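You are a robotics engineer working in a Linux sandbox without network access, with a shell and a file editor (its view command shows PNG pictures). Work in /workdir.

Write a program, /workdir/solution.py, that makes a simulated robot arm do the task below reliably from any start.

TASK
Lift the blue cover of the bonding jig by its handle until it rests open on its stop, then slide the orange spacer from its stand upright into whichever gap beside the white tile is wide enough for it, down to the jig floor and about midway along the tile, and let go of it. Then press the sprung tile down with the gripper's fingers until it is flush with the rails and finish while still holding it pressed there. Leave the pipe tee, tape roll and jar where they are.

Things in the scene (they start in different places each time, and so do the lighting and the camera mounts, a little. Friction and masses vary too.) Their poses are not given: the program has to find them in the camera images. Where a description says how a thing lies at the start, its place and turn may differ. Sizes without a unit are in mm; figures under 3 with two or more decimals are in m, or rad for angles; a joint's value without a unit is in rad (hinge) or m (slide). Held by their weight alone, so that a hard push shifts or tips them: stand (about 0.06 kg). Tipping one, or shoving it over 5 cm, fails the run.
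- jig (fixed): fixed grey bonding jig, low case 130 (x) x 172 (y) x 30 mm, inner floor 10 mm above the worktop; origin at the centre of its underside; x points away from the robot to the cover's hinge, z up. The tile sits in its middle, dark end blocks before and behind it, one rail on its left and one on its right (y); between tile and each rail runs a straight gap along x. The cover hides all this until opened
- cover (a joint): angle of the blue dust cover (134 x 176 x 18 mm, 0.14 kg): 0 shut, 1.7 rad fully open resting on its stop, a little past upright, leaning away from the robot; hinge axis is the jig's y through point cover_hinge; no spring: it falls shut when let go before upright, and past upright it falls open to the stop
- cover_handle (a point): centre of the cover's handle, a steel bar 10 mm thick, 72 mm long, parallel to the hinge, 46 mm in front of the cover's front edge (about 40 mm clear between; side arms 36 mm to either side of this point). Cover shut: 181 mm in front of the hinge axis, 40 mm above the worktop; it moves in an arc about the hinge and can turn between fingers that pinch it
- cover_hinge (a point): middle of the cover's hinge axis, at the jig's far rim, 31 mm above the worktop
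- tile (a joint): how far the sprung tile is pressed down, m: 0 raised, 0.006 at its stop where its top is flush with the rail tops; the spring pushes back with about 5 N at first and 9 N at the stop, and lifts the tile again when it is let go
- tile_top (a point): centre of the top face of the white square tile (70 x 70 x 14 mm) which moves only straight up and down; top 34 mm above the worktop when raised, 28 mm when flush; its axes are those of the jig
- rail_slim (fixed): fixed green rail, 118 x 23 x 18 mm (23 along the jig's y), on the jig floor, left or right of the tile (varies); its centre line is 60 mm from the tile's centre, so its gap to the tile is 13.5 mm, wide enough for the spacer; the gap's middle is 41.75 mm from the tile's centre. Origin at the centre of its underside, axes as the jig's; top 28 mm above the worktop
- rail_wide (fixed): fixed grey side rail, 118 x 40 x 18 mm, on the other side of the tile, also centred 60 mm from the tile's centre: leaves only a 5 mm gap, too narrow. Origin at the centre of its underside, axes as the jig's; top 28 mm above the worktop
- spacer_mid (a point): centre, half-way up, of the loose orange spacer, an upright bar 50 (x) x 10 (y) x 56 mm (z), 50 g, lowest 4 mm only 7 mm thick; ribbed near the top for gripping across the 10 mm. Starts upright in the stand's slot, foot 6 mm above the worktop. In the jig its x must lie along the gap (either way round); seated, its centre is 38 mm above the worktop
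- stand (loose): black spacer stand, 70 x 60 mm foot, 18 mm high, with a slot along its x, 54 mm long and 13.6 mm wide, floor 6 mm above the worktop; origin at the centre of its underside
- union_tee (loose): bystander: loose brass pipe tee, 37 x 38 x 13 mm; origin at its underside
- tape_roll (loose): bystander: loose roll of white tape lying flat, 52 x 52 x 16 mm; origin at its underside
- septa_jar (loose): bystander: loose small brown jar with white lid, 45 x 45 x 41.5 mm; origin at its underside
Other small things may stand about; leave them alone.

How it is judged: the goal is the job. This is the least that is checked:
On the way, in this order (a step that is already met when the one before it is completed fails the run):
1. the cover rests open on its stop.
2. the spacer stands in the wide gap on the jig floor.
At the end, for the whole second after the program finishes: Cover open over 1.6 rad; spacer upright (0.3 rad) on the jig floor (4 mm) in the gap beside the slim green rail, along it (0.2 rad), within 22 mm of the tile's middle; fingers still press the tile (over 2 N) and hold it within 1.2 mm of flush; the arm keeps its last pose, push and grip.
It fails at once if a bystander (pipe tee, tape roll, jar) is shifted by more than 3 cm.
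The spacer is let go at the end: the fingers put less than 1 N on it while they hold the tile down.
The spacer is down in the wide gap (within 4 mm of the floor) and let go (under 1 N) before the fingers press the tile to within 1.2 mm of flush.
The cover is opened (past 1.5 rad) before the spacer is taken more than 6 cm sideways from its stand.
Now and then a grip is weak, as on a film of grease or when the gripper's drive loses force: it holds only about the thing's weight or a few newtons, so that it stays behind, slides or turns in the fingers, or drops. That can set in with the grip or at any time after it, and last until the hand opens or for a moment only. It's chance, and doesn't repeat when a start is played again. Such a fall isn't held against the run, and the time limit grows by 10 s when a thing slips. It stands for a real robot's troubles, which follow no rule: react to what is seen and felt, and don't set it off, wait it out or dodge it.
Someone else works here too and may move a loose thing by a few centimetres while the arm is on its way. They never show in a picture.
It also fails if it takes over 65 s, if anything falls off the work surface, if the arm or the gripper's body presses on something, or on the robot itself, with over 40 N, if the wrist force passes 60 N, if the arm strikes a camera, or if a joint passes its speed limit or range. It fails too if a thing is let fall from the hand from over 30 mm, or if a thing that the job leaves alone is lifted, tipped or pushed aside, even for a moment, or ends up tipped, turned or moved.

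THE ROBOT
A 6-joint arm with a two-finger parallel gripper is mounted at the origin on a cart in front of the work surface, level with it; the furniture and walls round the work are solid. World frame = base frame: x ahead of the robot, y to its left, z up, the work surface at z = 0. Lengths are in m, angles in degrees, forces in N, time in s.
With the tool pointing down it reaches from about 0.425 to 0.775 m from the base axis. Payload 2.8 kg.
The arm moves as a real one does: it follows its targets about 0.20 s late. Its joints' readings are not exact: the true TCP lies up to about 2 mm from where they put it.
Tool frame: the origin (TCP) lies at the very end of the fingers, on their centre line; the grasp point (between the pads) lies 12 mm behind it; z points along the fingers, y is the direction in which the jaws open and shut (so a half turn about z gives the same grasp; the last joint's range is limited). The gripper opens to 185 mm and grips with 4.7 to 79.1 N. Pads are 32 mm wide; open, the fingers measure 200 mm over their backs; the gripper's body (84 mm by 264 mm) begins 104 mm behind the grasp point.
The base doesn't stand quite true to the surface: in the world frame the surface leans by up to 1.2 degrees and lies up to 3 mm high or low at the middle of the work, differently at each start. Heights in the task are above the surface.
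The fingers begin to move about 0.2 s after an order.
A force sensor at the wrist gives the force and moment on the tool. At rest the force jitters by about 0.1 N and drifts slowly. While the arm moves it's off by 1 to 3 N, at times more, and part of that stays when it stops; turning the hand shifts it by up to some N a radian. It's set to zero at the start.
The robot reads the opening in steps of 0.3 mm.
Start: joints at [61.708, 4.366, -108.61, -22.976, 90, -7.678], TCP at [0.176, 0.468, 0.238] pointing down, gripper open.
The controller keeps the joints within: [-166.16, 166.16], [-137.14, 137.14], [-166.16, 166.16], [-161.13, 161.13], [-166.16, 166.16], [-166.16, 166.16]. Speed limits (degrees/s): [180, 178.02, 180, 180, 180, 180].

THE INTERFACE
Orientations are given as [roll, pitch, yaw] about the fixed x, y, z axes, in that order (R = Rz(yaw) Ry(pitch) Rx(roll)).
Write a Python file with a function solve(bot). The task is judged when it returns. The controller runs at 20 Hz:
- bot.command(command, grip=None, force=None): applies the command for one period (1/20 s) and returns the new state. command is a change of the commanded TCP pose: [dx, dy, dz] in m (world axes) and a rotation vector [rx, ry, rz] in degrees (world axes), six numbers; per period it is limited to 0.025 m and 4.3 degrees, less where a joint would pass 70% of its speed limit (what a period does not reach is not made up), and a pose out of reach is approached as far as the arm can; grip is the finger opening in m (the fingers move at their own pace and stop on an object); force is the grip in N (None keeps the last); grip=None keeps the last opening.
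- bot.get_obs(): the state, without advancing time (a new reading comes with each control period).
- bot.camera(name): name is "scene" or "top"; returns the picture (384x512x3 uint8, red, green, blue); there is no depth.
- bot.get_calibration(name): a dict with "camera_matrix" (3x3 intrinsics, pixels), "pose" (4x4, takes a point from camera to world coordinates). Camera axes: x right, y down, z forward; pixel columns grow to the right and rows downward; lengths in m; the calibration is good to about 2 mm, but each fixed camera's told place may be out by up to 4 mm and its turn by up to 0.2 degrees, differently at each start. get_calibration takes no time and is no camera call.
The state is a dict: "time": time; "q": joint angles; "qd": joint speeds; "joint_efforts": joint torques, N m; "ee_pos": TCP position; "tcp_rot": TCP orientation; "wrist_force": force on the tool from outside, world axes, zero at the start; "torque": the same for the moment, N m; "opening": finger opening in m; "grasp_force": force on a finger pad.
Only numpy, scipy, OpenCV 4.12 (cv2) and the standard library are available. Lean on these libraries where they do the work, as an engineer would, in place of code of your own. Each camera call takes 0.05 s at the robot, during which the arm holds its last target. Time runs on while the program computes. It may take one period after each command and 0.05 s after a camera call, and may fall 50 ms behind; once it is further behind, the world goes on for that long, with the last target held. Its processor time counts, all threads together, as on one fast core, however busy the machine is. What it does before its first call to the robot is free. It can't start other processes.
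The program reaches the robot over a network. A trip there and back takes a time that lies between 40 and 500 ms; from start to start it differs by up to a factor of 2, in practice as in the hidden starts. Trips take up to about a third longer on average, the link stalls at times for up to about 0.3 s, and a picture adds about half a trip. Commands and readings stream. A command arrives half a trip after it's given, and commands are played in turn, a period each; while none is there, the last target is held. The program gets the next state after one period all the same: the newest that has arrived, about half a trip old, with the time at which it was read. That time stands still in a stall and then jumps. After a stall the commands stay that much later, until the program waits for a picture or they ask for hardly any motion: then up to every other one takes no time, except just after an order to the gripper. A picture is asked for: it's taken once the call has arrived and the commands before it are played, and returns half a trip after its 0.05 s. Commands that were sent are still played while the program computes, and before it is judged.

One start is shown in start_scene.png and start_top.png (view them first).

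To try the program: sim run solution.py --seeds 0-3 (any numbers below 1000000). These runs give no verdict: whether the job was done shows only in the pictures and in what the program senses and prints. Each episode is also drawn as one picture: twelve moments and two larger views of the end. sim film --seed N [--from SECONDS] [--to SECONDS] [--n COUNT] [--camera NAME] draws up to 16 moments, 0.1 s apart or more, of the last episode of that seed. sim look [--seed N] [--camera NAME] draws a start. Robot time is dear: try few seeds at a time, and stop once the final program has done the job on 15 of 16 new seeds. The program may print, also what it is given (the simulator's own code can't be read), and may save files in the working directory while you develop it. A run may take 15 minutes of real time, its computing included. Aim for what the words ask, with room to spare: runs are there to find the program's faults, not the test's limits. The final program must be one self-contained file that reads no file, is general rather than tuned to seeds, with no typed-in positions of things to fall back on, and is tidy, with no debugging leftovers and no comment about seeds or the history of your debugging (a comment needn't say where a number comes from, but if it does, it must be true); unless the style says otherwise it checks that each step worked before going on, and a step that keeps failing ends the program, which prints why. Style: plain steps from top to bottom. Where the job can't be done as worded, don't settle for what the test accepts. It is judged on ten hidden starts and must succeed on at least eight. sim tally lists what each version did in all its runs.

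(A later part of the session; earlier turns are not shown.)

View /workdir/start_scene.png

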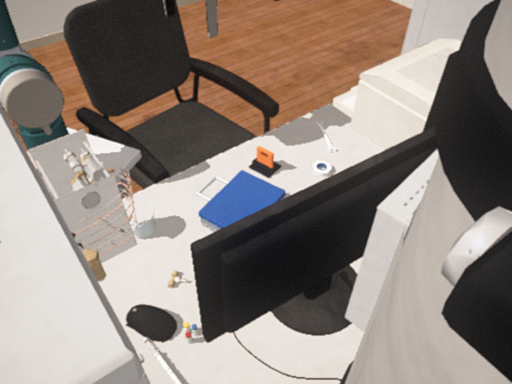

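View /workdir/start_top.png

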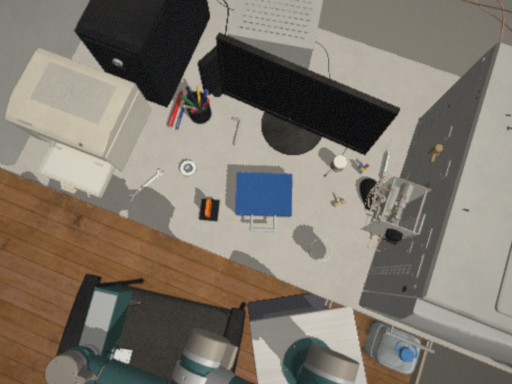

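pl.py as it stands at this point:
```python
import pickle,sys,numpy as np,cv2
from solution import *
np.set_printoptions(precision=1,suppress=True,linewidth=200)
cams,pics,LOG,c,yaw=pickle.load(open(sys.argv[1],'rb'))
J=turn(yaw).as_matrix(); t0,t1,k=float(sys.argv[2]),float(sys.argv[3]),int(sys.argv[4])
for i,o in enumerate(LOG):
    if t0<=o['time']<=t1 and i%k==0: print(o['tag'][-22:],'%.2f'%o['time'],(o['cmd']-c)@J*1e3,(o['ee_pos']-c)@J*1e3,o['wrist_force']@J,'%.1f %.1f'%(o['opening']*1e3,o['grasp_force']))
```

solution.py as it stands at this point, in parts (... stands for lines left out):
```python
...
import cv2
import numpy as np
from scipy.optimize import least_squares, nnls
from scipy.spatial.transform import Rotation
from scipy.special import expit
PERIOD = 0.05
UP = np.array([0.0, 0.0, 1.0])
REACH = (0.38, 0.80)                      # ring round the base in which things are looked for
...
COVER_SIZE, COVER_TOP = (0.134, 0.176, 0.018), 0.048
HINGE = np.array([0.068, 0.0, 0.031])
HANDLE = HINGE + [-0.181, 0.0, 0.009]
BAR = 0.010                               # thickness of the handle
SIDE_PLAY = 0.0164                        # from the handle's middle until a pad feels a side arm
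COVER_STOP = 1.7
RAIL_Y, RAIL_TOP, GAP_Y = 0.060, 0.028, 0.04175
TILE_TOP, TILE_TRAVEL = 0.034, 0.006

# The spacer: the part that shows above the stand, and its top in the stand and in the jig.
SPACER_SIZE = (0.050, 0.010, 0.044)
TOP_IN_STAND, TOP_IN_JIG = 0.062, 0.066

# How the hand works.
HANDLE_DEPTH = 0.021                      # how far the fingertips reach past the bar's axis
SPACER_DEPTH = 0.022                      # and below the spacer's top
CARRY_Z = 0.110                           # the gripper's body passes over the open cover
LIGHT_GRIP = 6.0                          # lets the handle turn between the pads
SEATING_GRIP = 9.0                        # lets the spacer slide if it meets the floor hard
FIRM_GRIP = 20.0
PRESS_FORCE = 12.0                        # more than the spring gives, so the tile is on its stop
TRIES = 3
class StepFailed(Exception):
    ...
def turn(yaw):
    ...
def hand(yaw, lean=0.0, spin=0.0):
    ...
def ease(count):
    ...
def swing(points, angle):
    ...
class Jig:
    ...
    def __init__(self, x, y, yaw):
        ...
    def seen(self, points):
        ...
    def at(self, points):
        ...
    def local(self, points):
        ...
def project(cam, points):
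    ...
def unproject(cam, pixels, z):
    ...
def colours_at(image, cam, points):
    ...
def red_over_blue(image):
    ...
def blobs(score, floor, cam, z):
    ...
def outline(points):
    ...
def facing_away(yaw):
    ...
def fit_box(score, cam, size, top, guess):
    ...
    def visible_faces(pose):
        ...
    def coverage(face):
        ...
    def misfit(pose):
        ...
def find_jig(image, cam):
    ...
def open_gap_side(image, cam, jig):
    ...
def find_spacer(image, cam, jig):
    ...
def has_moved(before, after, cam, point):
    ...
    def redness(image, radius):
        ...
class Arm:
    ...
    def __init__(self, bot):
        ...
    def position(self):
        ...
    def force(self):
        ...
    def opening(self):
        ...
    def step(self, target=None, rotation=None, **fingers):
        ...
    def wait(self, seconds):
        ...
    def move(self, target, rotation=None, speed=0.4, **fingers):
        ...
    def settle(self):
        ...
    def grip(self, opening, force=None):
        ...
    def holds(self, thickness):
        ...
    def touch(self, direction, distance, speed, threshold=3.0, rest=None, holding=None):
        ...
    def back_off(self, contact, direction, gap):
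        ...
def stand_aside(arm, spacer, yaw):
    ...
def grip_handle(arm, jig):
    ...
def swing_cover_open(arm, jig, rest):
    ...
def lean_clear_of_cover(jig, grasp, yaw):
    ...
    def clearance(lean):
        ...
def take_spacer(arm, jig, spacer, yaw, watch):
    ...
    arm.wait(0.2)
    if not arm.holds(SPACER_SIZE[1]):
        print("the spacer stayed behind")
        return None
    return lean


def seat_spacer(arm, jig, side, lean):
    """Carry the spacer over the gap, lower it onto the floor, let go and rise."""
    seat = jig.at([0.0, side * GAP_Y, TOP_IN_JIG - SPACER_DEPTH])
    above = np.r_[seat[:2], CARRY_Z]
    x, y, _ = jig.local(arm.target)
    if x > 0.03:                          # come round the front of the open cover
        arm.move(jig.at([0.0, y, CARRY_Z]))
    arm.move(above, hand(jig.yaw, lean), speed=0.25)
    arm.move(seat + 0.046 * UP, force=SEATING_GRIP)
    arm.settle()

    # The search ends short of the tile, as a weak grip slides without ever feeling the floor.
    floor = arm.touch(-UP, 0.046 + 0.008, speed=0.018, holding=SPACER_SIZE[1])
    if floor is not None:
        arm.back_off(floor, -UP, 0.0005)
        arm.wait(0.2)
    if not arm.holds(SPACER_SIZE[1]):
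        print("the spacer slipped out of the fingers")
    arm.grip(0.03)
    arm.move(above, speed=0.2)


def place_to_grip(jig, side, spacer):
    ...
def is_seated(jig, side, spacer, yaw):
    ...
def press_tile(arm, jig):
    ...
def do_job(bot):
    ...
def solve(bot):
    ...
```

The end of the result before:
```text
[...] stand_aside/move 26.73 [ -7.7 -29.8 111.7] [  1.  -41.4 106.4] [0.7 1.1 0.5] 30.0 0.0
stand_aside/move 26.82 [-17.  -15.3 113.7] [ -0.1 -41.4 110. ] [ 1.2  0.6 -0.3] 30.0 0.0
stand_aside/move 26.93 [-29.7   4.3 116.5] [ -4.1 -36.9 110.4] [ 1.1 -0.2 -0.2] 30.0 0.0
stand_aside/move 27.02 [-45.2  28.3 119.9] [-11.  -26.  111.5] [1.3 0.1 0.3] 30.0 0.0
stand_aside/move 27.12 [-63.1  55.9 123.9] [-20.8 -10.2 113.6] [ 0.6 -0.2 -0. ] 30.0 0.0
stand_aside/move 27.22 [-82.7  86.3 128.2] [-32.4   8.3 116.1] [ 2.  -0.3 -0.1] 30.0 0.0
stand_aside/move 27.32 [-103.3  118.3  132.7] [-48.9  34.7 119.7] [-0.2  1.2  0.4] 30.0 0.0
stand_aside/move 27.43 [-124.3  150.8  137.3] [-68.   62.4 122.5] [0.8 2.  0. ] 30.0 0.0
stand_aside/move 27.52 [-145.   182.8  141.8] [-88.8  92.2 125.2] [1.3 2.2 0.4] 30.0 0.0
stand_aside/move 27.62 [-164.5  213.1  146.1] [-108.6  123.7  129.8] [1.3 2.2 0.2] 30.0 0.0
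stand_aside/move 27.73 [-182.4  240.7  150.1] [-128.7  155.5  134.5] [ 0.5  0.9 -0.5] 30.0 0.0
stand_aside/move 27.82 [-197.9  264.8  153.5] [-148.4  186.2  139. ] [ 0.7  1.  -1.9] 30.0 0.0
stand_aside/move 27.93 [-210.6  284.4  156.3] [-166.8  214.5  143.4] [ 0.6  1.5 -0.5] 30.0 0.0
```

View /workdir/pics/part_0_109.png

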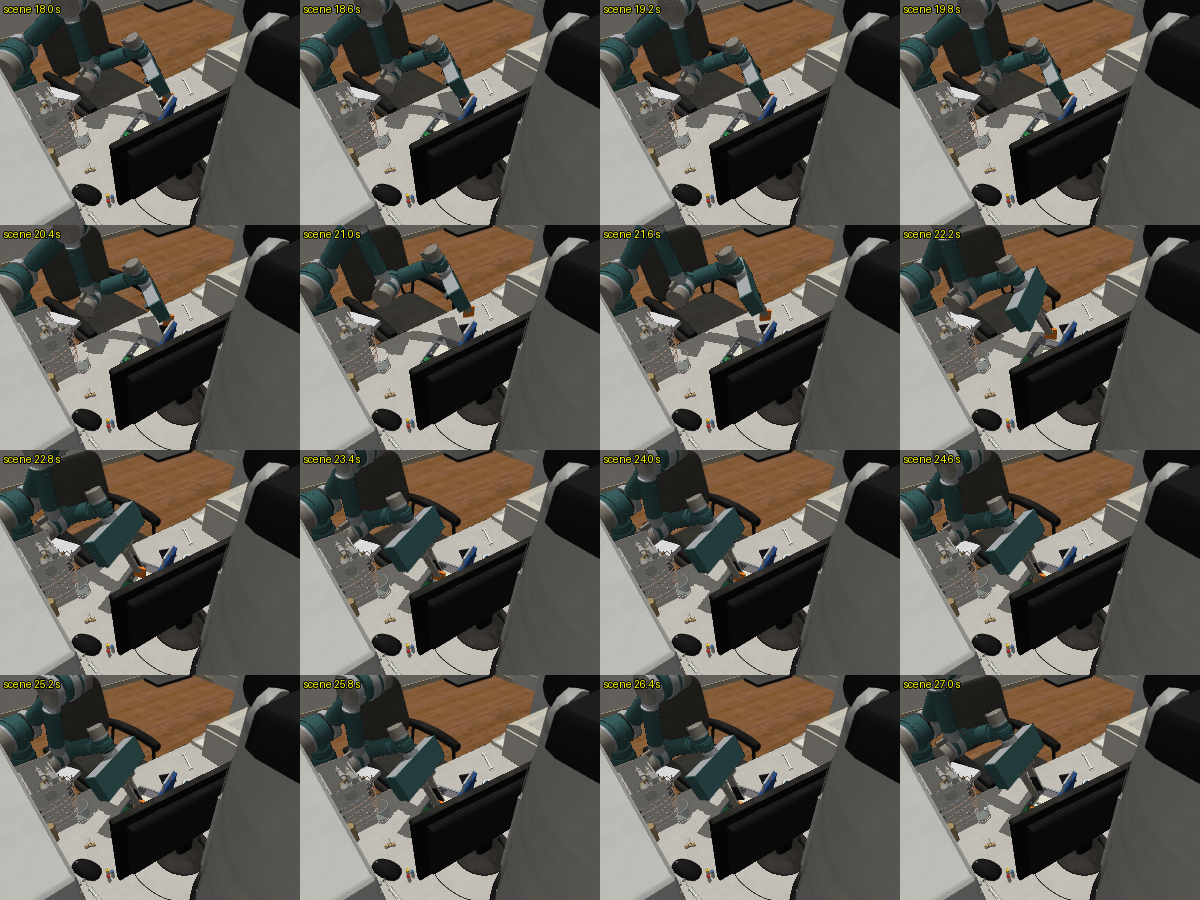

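```bash
cd /workdir; python pl.py d/r_0.541_0.049.pkl 2.6 8 2 | cut -c1-130; python - <<'E'
import pickle,numpy as np,glob
from solution import *
for f in sorted(glob.glob('d/r_*')):
    cams,pics,L,c,yaw=pickle.load(open(f,'rb')); J=turn(yaw).as_matrix()
    T=[i for i,o in enumerate(L) if o['tag']=='grip_handle/touch']; i=T[-1]
    print(f,[(round(((o['ee_pos']-c)@J)[1]*1e3,1).item(),round((o['wrist_force']@J)[1],1).item()) for o in L[i-2:i+4]],round(((L[i]['ee_pos']-c)@J)[0]*1e3+113,1))
E
```

```text
grip_handle/move 2.60 [-116.7   -2.7   43.2] [-112.5   -1.6   82.9] [ 0.6 -0.5  1. ] 44.0 0.0
grip_handle/move 2.70 [-116.7   -2.7   30.6] [-112.1   -1.8   71.8] [ 0.4 -0.9  0.4] 44.0 0.0
grip_handle/move 2.80 [-116.7   -2.7   22. ] [-112.5   -1.9   58.2] [-0.7 -0.3  0.4] 44.0 0.0
grip_handle/move 2.90 [-116.7   -2.7   19. ] [-113.    -1.9   44.4] [ 0.1 -0.5  0.4] 44.0 0.0
rip_handle/settle/wait 3.00 [-116.7   -2.7   19. ] [-113.7   -1.9   32.8] [ 0.  -0.4 -1. ] 44.0 0.0
rip_handle/settle/wait 3.10 [-116.7   -2.7   19. ] [-114.3   -2.    25.4] [-0.  -0.9 -0.1] 44.0 0.0
grip_handle/settle 3.20 [-116.7   -2.7   19. ] [-114.8   -2.1   22.4] [ 0.1 -0.8  0.1] 44.0 0.0
grip_handle/settle 3.30 [-116.7   -2.7   19. ] [-115.    -2.1   21.5] [ 0.1 -0.6  0.1] 44.0 0.0
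grip_handle/settle 3.40 [-116.7   -2.7   19. ] [-115.3   -2.1   21.1] [ 0.1 -0.5  0.2] 44.0 0.0
grip_handle/touch 3.50 [-116.7   -1.2   19. ] [-115.6   -2.2   20.7] [ 0.1 -0.7  0.2] 44.0 0.0
grip_handle/touch 3.60 [-116.7    0.3   19. ] [-115.9   -2.2   20.3] [-0.  -0.5  0.3] 44.0 0.0
grip_handle/touch 3.70 [-116.7    1.8   19. ] [-116.1   -2.3   20.1] [ 0.1 -0.5  0.1] 44.0 0.0
grip_handle/touch 3.80 [-116.7    2.5   19. ] [-116.2   -2.    19.9] [ 0.1 -0.8  0.1] 44.0 0.0
grip_handle/touch 3.90 [-116.7    3.4   19. ] [-116.6   -0.6   19.8] [-0.1 -0.6  0.2] 44.0 0.0
grip_handle/touch 4.00 [-116.7    4.9   19. ] [-116.9    1.1   19.7] [ 0.2 -0.6  0.2] 44.0 0.0
grip_handle/touch 4.10 [-116.7    6.4   19. ] [-117.2    2.5   19.7] [-0.  -0.9  0.1] 44.0 0.0
grip_handle/touch 4.20 [-116.7    7.9   19. ] [-117.5    3.9   19.6] [-0.1 -0.7  0. ] 44.0 0.0
grip_handle/touch 4.30 [-116.7    9.4   19. ] [-117.3    5.5   19.6] [ 0.2 -0.9  0.1] 44.0 0.0
grip_handle/touch 4.40 [-116.7   10.9   19. ] [-116.9    7.1   19.7] [ 0.  -0.9 -0.1] 44.0 0.0
grip_handle/touch 4.50 [-116.7   12.4   19. ] [-116.7    8.6   19.8] [-0.5 -0.5 -0.2] 44.0 0.0
grip_handle/touch 4.60 [-116.7   13.9   19. ] [-116.6   10.1   19.8] [ 0.2 -0.8 -0.1] 44.0 0.0
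grip_handle/touch 4.70 [-116.7   15.4   19. ] [-116.5   11.6   19.8] [-0.2 -0.5  0. ] 44.0 0.0
grip_handle/touch 4.80 [-116.7   16.9   19. ] [-116.5   13.1   19.8] [ 0.2 -0.4  0.1] 44.0 0.0
grip_handle/touch 4.89 [-116.7   18.4   19. ] [-116.4   14.5   19.8] [ 0.1 -0.5  0.1] 44.0 0.0
grip_handle/touch 5.00 [-116.7   19.9   19. ] [-116.5   16.    19.8] [ 0.1 -3.2  0.3] 44.0 1.4
grip_handle/move 5.10 [-116.7   19.2   19. ] [-116.4   16.6   19.7] [ -0.5 -10.    1.2] 44.0 4.6
grip_handle/move 5.20 [-116.7   10.3   19. ] [-116.4   16.8   19.7] [ -1.4 -13.3   2.2] 44.0 6.5
grip_handle/move 5.29 [-116.7    1.4   19. ] [-116.4   16.9   19.7] [ -1.9 -14.1   2.2] 44.0 6.9
rip_handle/settle/wait 5.40 [-116.7   -0.    19. ] [-115.9   15.7   19.7] [-1.8 -1.5  0.3] 44.0 0.7
rip_handle/settle/wait 5.50 [-116.7   -0.    19. ] [-115.    10.8   19.8] [ 0.3 -0.7  0.3] 44.0 0.0
rip_handle/settle/wait 5.60 [-116.7   -0.    19. ] [-115.7    5.5   19.4] [-0.  -0.9  0.2] 44.0 0.0
grip_handle/settle 5.70 [-116.7   -0.    19. ] [-116.4    2.8   19.1] [-0.1 -0.8 -0.2] 44.0 0.0
grip_handle/settle 5.80 [-116.7   -0.    19. ] [-116.6    1.7   19.1] [ 0.1 -0.5  0.1] 44.0 0.0
grip_handle/grip/wait 5.90 [-116.7   -0.    19. ] [-116.7    1.1   19. ] [ 0.2 -0.7 -0.1] 44.0 0.0
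grip_handle/grip/wait 6.00 [-116.7   -0.    19. ] [-116.8    0.9   19. ] [ 0.1 -0.5  0.1] 44.0 0.0
grip_handle/grip/wait 6.10 [-116.7   -0.    19. ] [-116.8    0.8   19. ] [-0.  -0.5  0.1] 43.7 0.0
grip_handle/grip/wait 6.20 [-116.7   -0.    19. ] [-116.8    0.8   19.2] [-0.1 -0.5 -0. ] 30.9 0.0
grip_handle/grip/wait 6.30 [-116.7   -0.    19. ] [-115.9    0.7   19.9] [13.3 -0.2  0.5] 15.6 5.9
grip_handle/grip/wait 6.40 [-116.7   -0.    19. ] [-115.     0.7   20.9] [12.   1.3 -1.4] 14.0 5.8
grip_handle/move 6.50 [-115.7    0.    19. ] [-115.     0.7   20.9] [11.9  1.5 -1.3] 14.0 5.8
grip_handle/move 6.60 [-113.    0.   19.] [-115.     0.7   20.9] [12.1  1.4 -1.2] 14.0 5.8
rip_handle/settle/wait 6.70 [-113.    0.   19.] [-115.     0.7   20.9] [11.8  1.2 -1.2] 14.0 5.8
rip_handle/settle/wait 6.80 [-113.    0.   19.] [-113.3    0.7   21.6] [12.4  0.7 -1. ] 10.6 5.9
grip_handle/settle 6.89 [-113.    0.   19.] [-112.5    0.7   21.6] [ 9.1  0.3 -0.9] 9.0 5.9
swing_cover_open 7.00 [-112.9   -0.    19.1] [-112.5    0.7   21.5] [ 7.8  0.1 -0.6] 9.0 5.8
swing_cover_open 7.10 [-112.6    0.    20.3] [-112.5    0.7   21.4] [ 7.4  0.  -0.6] 9.0 5.8
swing_cover_open 7.20 [-112.2   -0.    22.7] [-112.5    0.7   21.3] [ 7.6 -0.1 -0.7] 9.0 5.8
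swing_cover_open 7.30 [-111.7   -0.    26.3] [-112.6    0.7   21.3] [ 8.3 -0.  -1.1] 9.0 5.8
swing_cover_open 7.40 [-110.9   -0.    31. ] [-112.5    0.7   22.5] [ 8.1  0.2 -1.1] 9.0 5.9
swing_cover_open 7.50 [-109.9   -0.    36.8] [-112.4    0.8   25. ] [ 7.3  1.2 -1.6] 9.0 5.9
swing_cover_open 7.60 [-108.4   -0.    43.6] [-112.1    0.8   28.5] [ 6.1  2.3 -1.7] 9.0 6.0
swing_cover_open 7.70 [-106.6    0.    51.3] [-111.5    0.9   33.1] [ 5.5  3.2 -1.9] 9.0 6.0
swing_cover_open 7.80 [-104.1    0.    59.8] [-110.7    0.9   38.7] [ 4.2  4.1 -1.9] 9.0 6.0
swing_cover_open 7.81 [-100.9    0.    69. ] [-110.6    0.9   39.2] [ 4.   4.1 -1.9] 9.0 6.0
swing_cover_open 8.00 [-96.9  -0.   78.8] [-107.9    1.    52.5] [-0.7  3.7 -0.6] 9.0 6.0
d/r_0.520_0.196.pkl [(15.3, 0.6), (16.0, -1.4), (16.4, -5.3), (16.7, -8.2), (16.9, -10.9), (17.0, -13.1)] -0.2
d/r_0.527_0.125.pkl [(15.1, 0.1), (15.8, 0.4), (16.4, -3.6), (16.8, -7.8), (16.9, -9.8), (17.0, -11.7)] 0.1
d/r_0.530_-0.048.pkl [(15.1, -0.3), (15.8, -0.2), (16.4, -4.0), (16.8, -7.7), (16.9, -9.6), (17.0, -11.0)] -2.9
d/r_0.535_0.031.pkl [(15.1, -0.9), (15.9, -1.3), (16.4, -5.2), (16.7, -8.3), (16.8, -9.8), (17.0, -11.6)] -2.8
d/r_0.535_0.094.pkl [(15.1, 0.1), (15.8, -0.1), (16.4, -3.7), (16.7, -6.4), (16.9, -8.4), (17.0, -9.8)] -2.7
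d/r_0.535_0.120.pkl [(15.2, -0.6), (15.9, -0.4), (16.4, -5.2), (16.7, -8.6), (16.8, -10.5), (17.0, -12.6)] -6.3
d/r_0.539_-0.076.pkl [(15.1, 0.2), (15.9, -0.4), (16.4, -4.3), (16.7, -7.5), (16.8, -9.2), (17.0, -11.1)] -5.4
d/r_0.541_0.049.pkl [(15.3, -0.3), (16.0, -3.2), (16.4, -7.8), (16.6, -10.0), (16.7, -11.7), (16.8, -13.3)] -3.4
d/r_0.544_0.016.pkl [(15.4, -0.2), (16.0, -3.0), (16.4, -7.0), (16.6, -8.9), (16.7, -10.6), (16.8, -12.2)] -2.7
d/r_0.546_0.171.pkl [(15.1, -0.0), (15.9, -0.6), (16.4, -4.1), (16.8, -7.4), (17.0, -10.3), (17.2, -12.3)] -8.9
d/r_0.551_-0.031.pkl [(15.2, 0.1), (15.9, -1.7), (16.4, -5.7), (16.6, -7.8), (16.7, -9.6), (16.8, -11.2)] -0.1
d/r_0.552_0.031.pkl [(15.1, -0.3), (15.8, -0.2), (16.4, -4.9), (16.7, -8.3), (16.9, -9.8), (17.0, -11.2)] -4.5
d/r_0.554_-0.054.pkl [(15.3, 0.0), (16.0, -2.4), (16.4, -6.4), (16.6, -8.5), (16.7, -10.1), (16.8, -12.3)] -1.0
d/r_0.554_0.045.pkl [(15.1, -0.7), (15.8, -1.0), (16.4, -5.5), (16.7, -8.9), (16.8, -10.4), (16.9, -12.3)] -1.7
d/r_0.583_0.142.pkl [(15.2, 0.2), (15.9, 0.1), (16.4, -4.2), (16.7, -7.2), (16.9, -9.0), (17.0, -11.1)] -0.3
d/r_0.588_0.109.pkl [(15.2, -0.0), (15.9, -1.5), (16.4, -5.4), (16.7, -8.2), (16.8, -9.9), (16.9, -12.0)] -4.7
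d/r_0.589_0.109.pkl [(15.3, 1.4), (16.0, -1.2), (16.4, -5.4), (16.6, -7.4), (16.7, -8.8), (16.8, -10.2)] -3.7
d/r_0.600_0.104.pkl [(15.4, 0.9), (16.0, -1.4), (16.4, -5.2), (16.6, -7.3), (16.7, -8.4), (16.9, -10.0)] 2.4
```

```bash
cd /workdir; python - <<'E'
s=open('solution.py').read()
s=s.replace("HANDLE_DEPTH = 0.021 ","HANDLE_DEPTH = 0.017 ")
s=s.replace('''def seat_spacer(arm''','''def feel_for_gap(arm, jig, side, contact):
    """Centre the spacer on the gap by its walls, after its foot has met something above the floor's height."""
    outward = side * jig.y

    def feel(direction, distance):
        arm.settle()
        return arm.touch(direction, distance, speed=0.008, threshold=2.5, holding=SPACER_SIZE[1])

    # A spacer that has only slid down in the fingers is in the gap already and meets the rail's side.
    arm.back_off(contact, -UP, 0.002)
    wall, clear = feel(outward, 0.010), -outward
    if wall is None:
        # It was on top of tile or rail.  Just above the rail, the foot meets the side of the raised tile.
        rail = feel(-UP, 0.014)
        if rail is not None:
            arm.back_off(rail, -UP, 0.002)
            wall, clear = feel(-outward, 0.022), outward
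    if wall is not None:
        jig.shift = jig.shift + jig.y * (jig.local(wall + 0.003 * clear)[1] - side * GAP_Y)
        arm.back_off(wall, -clear, 0.003)
        arm.settle()
    elif arm.holds(SPACER_SIZE[1]):
        raise StepFailed("the spacer's foot did not find the gap")


def seat_spacer(arm''')
a=s.index('    # The search ends short'); b=s.index('    if floor is not None:\n        arm.back_off(floor')
s=s[:a]+'''    def lower():
        # This ends short of the tile, as a weak grip slides without ever feeling the floor.
        return arm.touch(-UP, arm.target[2] - seat[2] + 0.008, speed=0.018, holding=SPACER_SIZE[1])

    floor = lower()
    if floor is not None and floor[2] > seat[2] + 0.008:
        print("the spacer touched down too high")
        feel_for_gap(arm, jig, side, floor)
        floor = lower()
'''+s[b:]
s=s.replace("    arm.grip(0.03)\n    arm.move(above, speed=0.2)","    arm.grip(0.03)\n    arm.move(np.r_[arm.target[:2], CARRY_Z], speed=0.2)")
open('solution.py','w').write(s)
E
cat > inject2.py <<'E'

_seat=seat_spacer; _take=take_spacer
def _case(): return min({'none':.049,'tile':.031,'rail':.045,'slid':.125,'shoulder':.120}.items(),key=lambda k:abs(k[1]-_G['jig'].centre[1]))[0]
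def seat_spacer(arm,jig,side,lean):
    e={'tile':-.0045,'rail':.005,'shoulder':.0026}.get(_case(),0); print('CASE',_case(),jig.shift.round(4))
    jig.shift=jig.shift+jig.y*side*e
    _seat(arm,jig,side,lean)
def take_spacer(arm,jig,sp,yaw,w): return _take(arm,jig,sp+(.013*UP if _case()=='slid' else 0),yaw,w)
E
cat solution.py harness.py inject2.py > inj.py; sim run inj.py --seeds 109,5,10,6,4 | grep -v drawn
```

```text
seed 109: ran (44.78 s)
  peaks (forces smoothed over 0.04 s; joint_speed as a share of its limit): {'wrist_N': 23.64, 'joint_speed': 0.47}
  printed:
    jig [0.541 0.049 0.   ] -0.042
    spacer(mm, jig frame, cam) [ 17.9 210.8  62. ] 0.694
    the cover is open; the wide gap is on the right
    spacer(mm, jig frame, cam) [ 17.9 210.7  62. ] 0.693
    CASE none [0.0043 0.0056 0.    ]
    the spacer touched down too high
    spacer(mm, jig frame, cam) [  1.4 -41.   66. ] 0.002
    the spacer stands in the gap, 1 mm from the tile's middle
    done: the tile is held 6.2 mm down with 19.3 N
    shift [4.2 4.4 0. ] grip_ha@0.2:14N swing_c@7.0:17N stand_a@11.9:2N take_sp@14.3:3N seat_sp@20.9:4N feel_fo@25.2:5N seat_sp@25.4:4N feel_fo@27.1:2N seat_sp@27.4:6N feel_fo@28.5:10N seat_sp@28.8:16N stand_a@34.7:3N press_t@36.8:23N
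seed 5: ran (44.69 s)
  peaks (forces smoothed over 0.04 s; joint_speed as a share of its limit): {'wrist_N': 23.16, 'joint_speed': 0.62}
  printed:
    jig [0.552 0.031 0.   ] -0.071
    spacer(mm, jig frame, cam) [-44.8 223.8  62. ] 0.04
    the cover is open; the wide gap is on the right
    spacer(mm, jig frame, cam) [-44.7 223.8  62. ] 0.043
    CASE tile [ 0.0044 -0.0018  0.    ]
    the spacer touched down too high
    spacer(mm, jig frame, cam) [ -1.1 -42.1  66. ] -0.006
    the spacer stands in the gap, 1 mm from the tile's middle
    done: the tile is held 6.1 mm down with 18.7 N
    shift [ 4.4 -1.8  0. ] grip_ha@0.2:13N swing_c@6.4:17N stand_a@11.3:3N take_sp@13.8:4N seat_sp@20.0:4N feel_fo@24.6:6N seat_sp@24.9:5N feel_fo@26.6:2N seat_sp@26.8:5N feel_fo@28.5:9N seat_sp@28.7:15N stand_a@34.1:4N press_t@36.3:22N
seed 10: ran (46.83 s)
  peaks (forces smoothed over 0.04 s; joint_speed as a share of its limit): {'wrist_N': 24.78, 'joint_speed': 0.6}
  printed:
    jig [0.554 0.045 0.   ] -0.131
    spacer(mm, jig frame, cam) [-67.4 203.   62. ] -0.348
    the cover is open; the wide gap is on the left
    spacer(mm, jig frame, cam) [-67.4 203.   62. ] -0.349
    CASE rail [ 0.0018 -0.0031  0.    ]
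    the spacer touched down too high
    spacer(mm, jig frame, cam) [-0.2 40.7 66. ] -0.007
    the spacer stands in the gap, 0 mm from the tile's middle
    done: the tile is held 6.1 mm down with 19.8 N
    shift [ 1.6 -4.1  0. ] grip_ha@0.2:14N swing_c@6.4:21N stand_a@11.4:3N take_sp@14.3:4N seat_sp@21.1:7N feel_fo@25.7:13N seat_sp@25.9:4N feel_fo@27.6:2N seat_sp@27.9:5N feel_fo@28.7:10N seat_sp@28.9:16N stand_a@36.5:3N press_t@38.5:24N
seed 6: ran (38.81 s)
  peaks (forces smoothed over 0.04 s; joint_speed as a share of its limit): {'wrist_N': 23.27, 'joint_speed': 0.56}
  printed:
    jig [0.527 0.125 0.   ] -0.026
    spacer(mm, jig frame, cam) [-29.2 159.9  62. ] -0.712
    the cover is open; the wide gap is on the right
    spacer(mm, jig frame, cam) [-29.2 160.   62. ] -0.713
    CASE slid [0.0006 0.0005 0.    ]
    the spacer touched down too high
    spacer(mm, jig frame, cam) [  0.8 -41.2  66. ] -0.007
    the spacer stands in the gap, 1 mm from the tile's middle
    done: the tile is held 6.0 mm down with 18.7 N
    shift [0.6 0.7 0. ] grip_ha@0.2:12N swing_c@6.1:16N stand_a@11.1:6N take_sp@14.3:6N seat_sp@20.5:11N feel_fo@25.5:17N seat_sp@25.8:16N stand_a@29.2:6N press_t@31.2:23N
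seed 4: ran (45.46 s)
  peaks (forces smoothed over 0.04 s; joint_speed as a share of its limit): {'wrist_N': 25.93, 'joint_speed': 0.55}
  printed:
    jig [0.535 0.12  0.   ] -0.163
    spacer(mm, jig frame, cam) [-27.4 194.   62. ] 0.324
    the cover is open; the wide gap is on the left
    spacer(mm, jig frame, cam) [-27.4 194.   62. ] 0.324
    CASE shoulder [ 0.0065 -0.0019  0.    ]
    the spacer touched down too high
    spacer(mm, jig frame, cam) [ 0.4 41.5 66. ] 0.003
    the spacer stands in the gap, 0 mm from the tile's middle
    done: the tile is held 6.2 mm down with 20.7 N
    shift [ 6.3 -2.7  0. ] grip_ha@0.2:16N swing_c@6.9:21N stand_a@11.9:4N take_sp@14.3:4N seat_sp@21.1:7N feel_fo@25.3:13N seat_sp@25.6:5N feel_fo@27.2:3N seat_sp@27.5:5N feel_fo@28.3:10N seat_sp@28.5:16N stand_a@35.5:4N press_t@37.4:26N
5 run
```

```bash
cd /workdir; python - <<'E'
s=open('solution.py').read()
s=s.replace('''force=SEATING_GRIP)
    arm.settle()
''','''force=SEATING_GRIP)
    arm.settle()
    arm.step(arm.target + jig.y * ((seat - arm.position) @ jig.y))   # make up what the arm stands off sideways
''')
open('solution.py','w').write(s)
E
awk 'length>120' solution.py; sim run solution.py --seeds 200-215 | grep -v "printed:" | tee last.txt | grep -v drawn
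```

```text
seed 200: ran (42.04 s)
  peaks (forces smoothed over 0.04 s; joint_speed as a share of its limit): {'wrist_N': 25.25, 'joint_speed': 0.55}
    the cover is open; the wide gap is on the right
    the spacer stands in the gap, 1 mm from the tile's middle
    done: the tile is held 6.0 mm down with 19.7 N
seed 201: ran (39.3 s)
  peaks (forces smoothed over 0.04 s; joint_speed as a share of its limit): {'wrist_N': 24.49, 'joint_speed': 0.63}
    the cover is open; the wide gap is on the right
    the spacer stands in the gap, 1 mm from the tile's middle
    done: the tile is held 6.2 mm down with 20.2 N
seed 202: ran (38.72 s)
  peaks (forces smoothed over 0.04 s; joint_speed as a share of its limit): {'wrist_N': 24.1, 'joint_speed': 0.62}
    the cover is open; the wide gap is on the left
    the spacer stands in the gap, 0 mm from the tile's middle
    done: the tile is held 6.0 mm down with 19.3 N
seed 203: ran (37.96 s)
  peaks (forces smoothed over 0.04 s; joint_speed as a share of its limit): {'wrist_N': 25.59, 'joint_speed': 0.6}
    the cover is open; the wide gap is on the right
    the spacer stands in the gap, 0 mm from the tile's middle
    done: the tile is held 5.9 mm down with 20.5 N
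seed 204: ran (39.46 s)
  peaks (forces smoothed over 0.04 s; joint_speed as a share of its limit): {'wrist_N': 23.17, 'joint_speed': 0.58}
    the cover is open; the wide gap is on the right
    the spacer stands in the gap, 1 mm from the tile's middle
    done: the tile is held 6.2 mm down with 17.9 N
seed 205: ran (38.47 s)
  peaks (forces smoothed over 0.04 s; joint_speed as a share of its limit): {'wrist_N': 24.85, 'joint_speed': 0.56}
    the cover is open; the wide gap is on the right
    the spacer stands in the gap, 0 mm from the tile's middle
    done: the tile is held 6.0 mm down with 19.5 N
seed 206: ran (47.9 s)
  peaks (forces smoothed over 0.04 s; joint_speed as a share of its limit): {'wrist_N': 24.45, 'joint_speed': 0.5}
    the cover is open; the wide gap is on the left
    the spacer stayed behind
    the spacer stands in the gap, 1 mm from the tile's middle
    done: the tile is held 6.1 mm down with 20.3 N
seed 207: ran (39.38 s)
  peaks (forces smoothed over 0.04 s; joint_speed as a share of its limit): {'wrist_N': 27.51, 'joint_speed': 0.62}
    the cover is open; the wide gap is on the left
    the spacer stands in the gap, 1 mm from the tile's middle
    done: the tile is held 6.2 mm down with 21.8 N
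seed 208: ran (37.94 s)
  peaks (forces smoothed over 0.04 s; joint_speed as a share of its limit): {'wrist_N': 25.78, 'joint_speed': 0.48}
    the cover is open; the wide gap is on the left
    the spacer stands in the gap, 0 mm from the tile's middle
    done: the tile is held 5.9 mm down with 20.3 N
seed 209: ran (36.94 s)
  peaks (forces smoothed over 0.04 s; joint_speed as a share of its limit): {'wrist_N': 25.02, 'joint_speed': 0.44}
    the cover is open; the wide gap is on the left
    the spacer stands in the gap, 0 mm from the tile's middle
    done: the tile is held 6.2 mm down with 20.3 N
seed 210: ran (37.12 s)
  peaks (forces smoothed over 0.04 s; joint_speed as a share of its limit): {'wrist_N': 24.05, 'joint_speed': 0.6}
    the cover is open; the wide gap is on the left
    the spacer stands in the gap, 1 mm from the tile's middle
    done: the tile is held 5.9 mm down with 19.5 N
seed 211: ran (42.25 s)
  peaks (forces smoothed over 0.04 s; joint_speed as a share of its limit): {'wrist_N': 25.73, 'joint_speed': 0.6}
    the cover is open; the wide gap is on the right
    the spacer stands in the gap, 0 mm from the tile's middle
    done: the tile is held 5.9 mm down with 21.2 N
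seed 212: ran (46.53 s)
  peaks (forces smoothed over 0.04 s; joint_speed as a share of its limit): {'wrist_N': 24.19, 'joint_speed': 0.61}
    the cover is open; the wide gap is on the left
    the spacer stayed behind
    the spacer stands in the gap, 1 mm from the tile's middle
    done: the tile is held 6.0 mm down with 19.9 N
seed 213: ran (39.75 s)
  peaks (forces smoothed over 0.04 s; joint_speed as a share of its limit): {'wrist_N': 24.74, 'joint_speed': 0.62}
    the cover is open; the wide gap is on the right
    the spacer stands in the gap, 1 mm from the tile's middle
    done: the tile is held 5.9 mm down with 20.0 N
seed 214: ran (40.12 s)
  peaks (forces smoothed over 0.04 s; joint_speed as a share of its limit): {'wrist_N': 24.51, 'joint_speed': 0.58}
    the cover is open; the wide gap is on the left
    the spacer stands in the gap, 1 mm from the tile's middle
    done: the tile is held 5.9 mm down with 19.5 N
seed 215: ran (39.83 s)
  peaks (forces smoothed over 0.04 s; joint_speed as a share of its limit): {'wrist_N': 25.21, 'joint_speed': 0.52}
    the cover is open; the wide gap is on the right
    the spacer stands in the gap, 1 mm from the tile's middle
    done: the tile is held 6.2 mm down with 20.0 N
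16 run
```

```bash
cd /workdir; python -c "
import cv2,numpy as np,re
T=[]
for f in re.findall(r'/workdir/pics/\S+',open('last.txt').read()):
    I=cv2.imread(f); i=I[675:]
    a=cv2.resize(I[:225,:300],None,fx=2,fy=2)
    t=np.hstack([a[130:370,140:440],i[130:370,720:1040],i[130:370,160:460]]); cv2.putText(t,f[-7:-4],(4,18),0,.6,(0,255,255),2); T.append(t)
cv2.imwrite('m.png',np.vstack([np.hstack(T[k:k+2]) for k in range(0,16,2)]))"; sim film --seed 206 --from 19 --to 24 --n 12 --camera scene; sim tally | tail -15
```

View /workdir/m.png

```text
picture: /workdir/pics/part_1_206.png
version 1, probe.py: 2 runs, on seeds 0-1; peak wrist force 1 N, highest fall 0 mm, largest shift of a thing to be left alone 0 mm
version 2, e1.py: 1 runs, on seeds 0; peak wrist force 56 N, highest fall 0 mm, largest shift of a thing to be left alone 0 mm
version 3, e2.py: 24 runs, on seeds 6-29; peak wrist force 0 N, highest fall 0 mm, largest shift of a thing to be left alone 0 mm
version 4, dev.py: 4 runs, on seeds 15,22-23,26; peak wrist force 33 N, highest fall 0 mm, largest shift of a thing to be left alone 0 mm
version 5, dev.py: 16 runs, on seeds 1-12,14-15,22,26; peak wrist force 25 N, highest fall 0 mm, largest shift of a thing to be left alone 2 mm
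version 6, inj.py: 4 runs, on seeds 2,5-6,10; peak wrist force 24 N, highest fall 36 mm, largest shift of a thing to be left alone 5 mm
version 7, inj.py: 3 runs, on seeds 4-6; peak wrist force 26 N, highest fall 20 mm, largest shift of a thing to be left alone 6 mm
version 8, inj.py: 2 runs, on seeds 4,6; peak wrist force 26 N, highest fall 20 mm, largest shift of a thing to be left alone 1 mm
version 9, solution.py: 16 runs, on seeds 100-115; peak wrist force 28 N, highest fall 1 mm, largest shift of a thing to be left alone 1 mm
version 10, dev.py: 1 runs, on seeds 109; peak wrist force 15 N, highest fall 1 mm, largest shift of a thing to be left alone 0 mm
version 11, inj.py: 5 runs, on seeds 4-6,10,109; peak wrist force 26 N, highest fall 0 mm, largest shift of a thing to be left alone 2 mm
version 12, solution.py as it stands: 16 runs, on seeds 200-215; peak wrist force 28 N, highest fall 0 mm, largest shift of a thing to be left alone 2 mm
```

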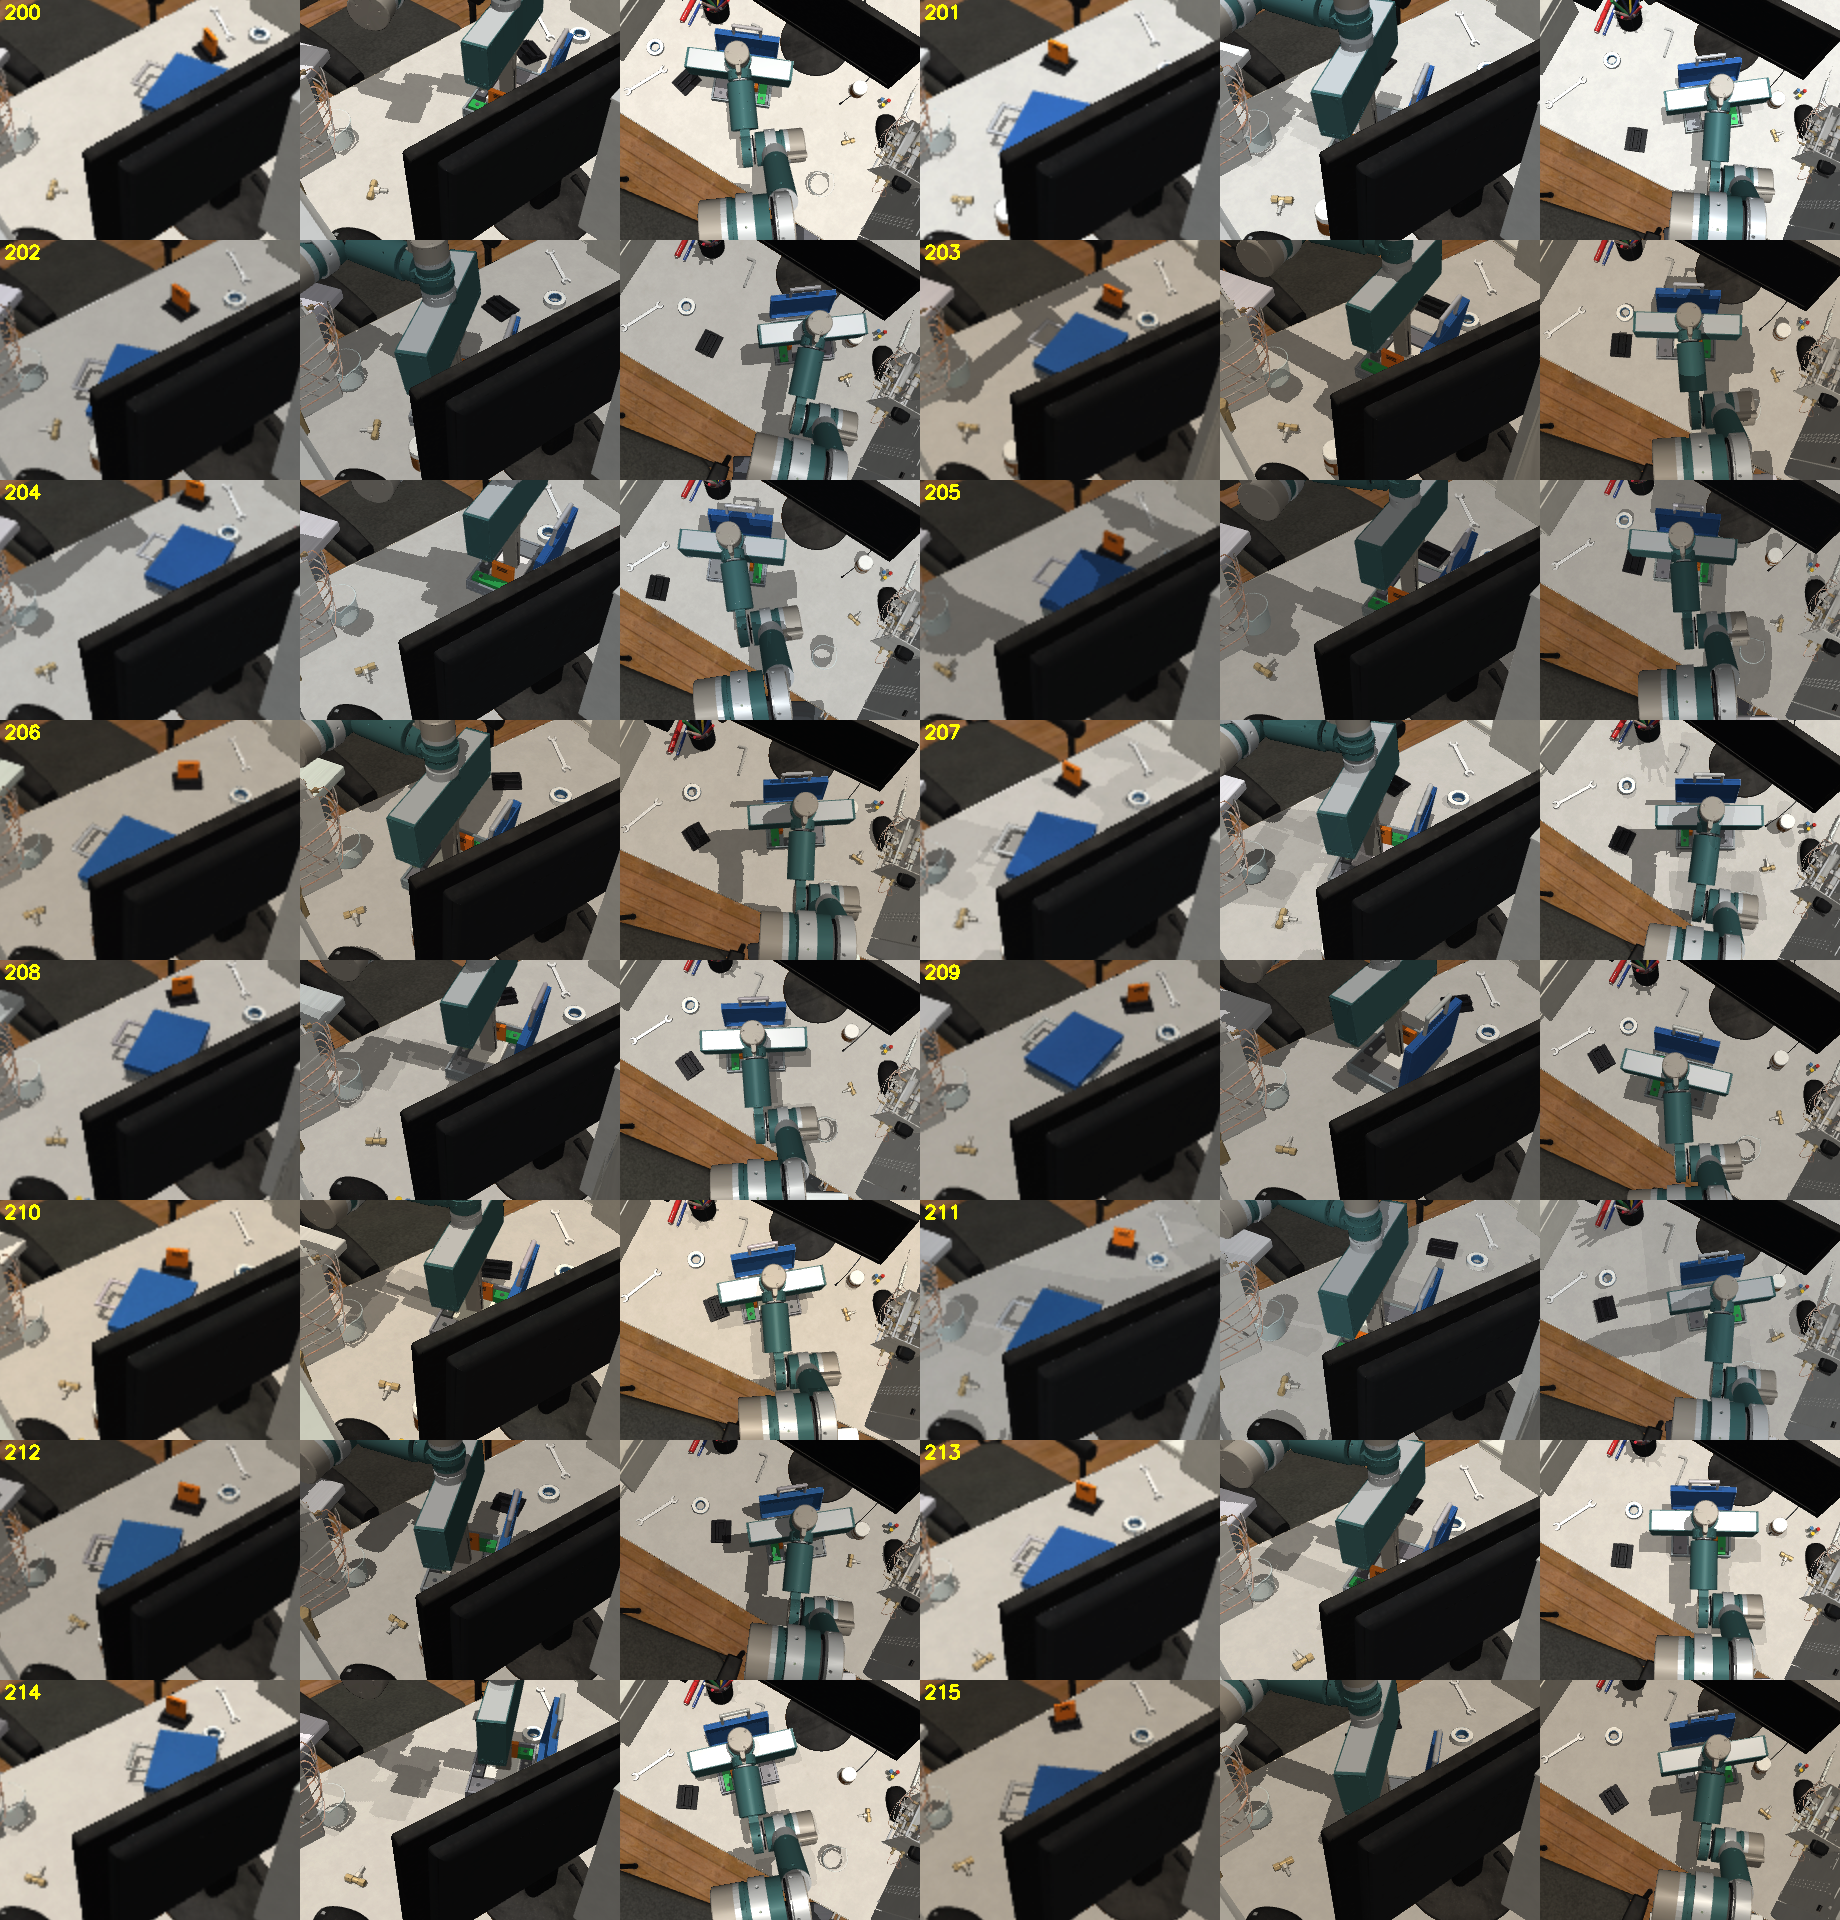

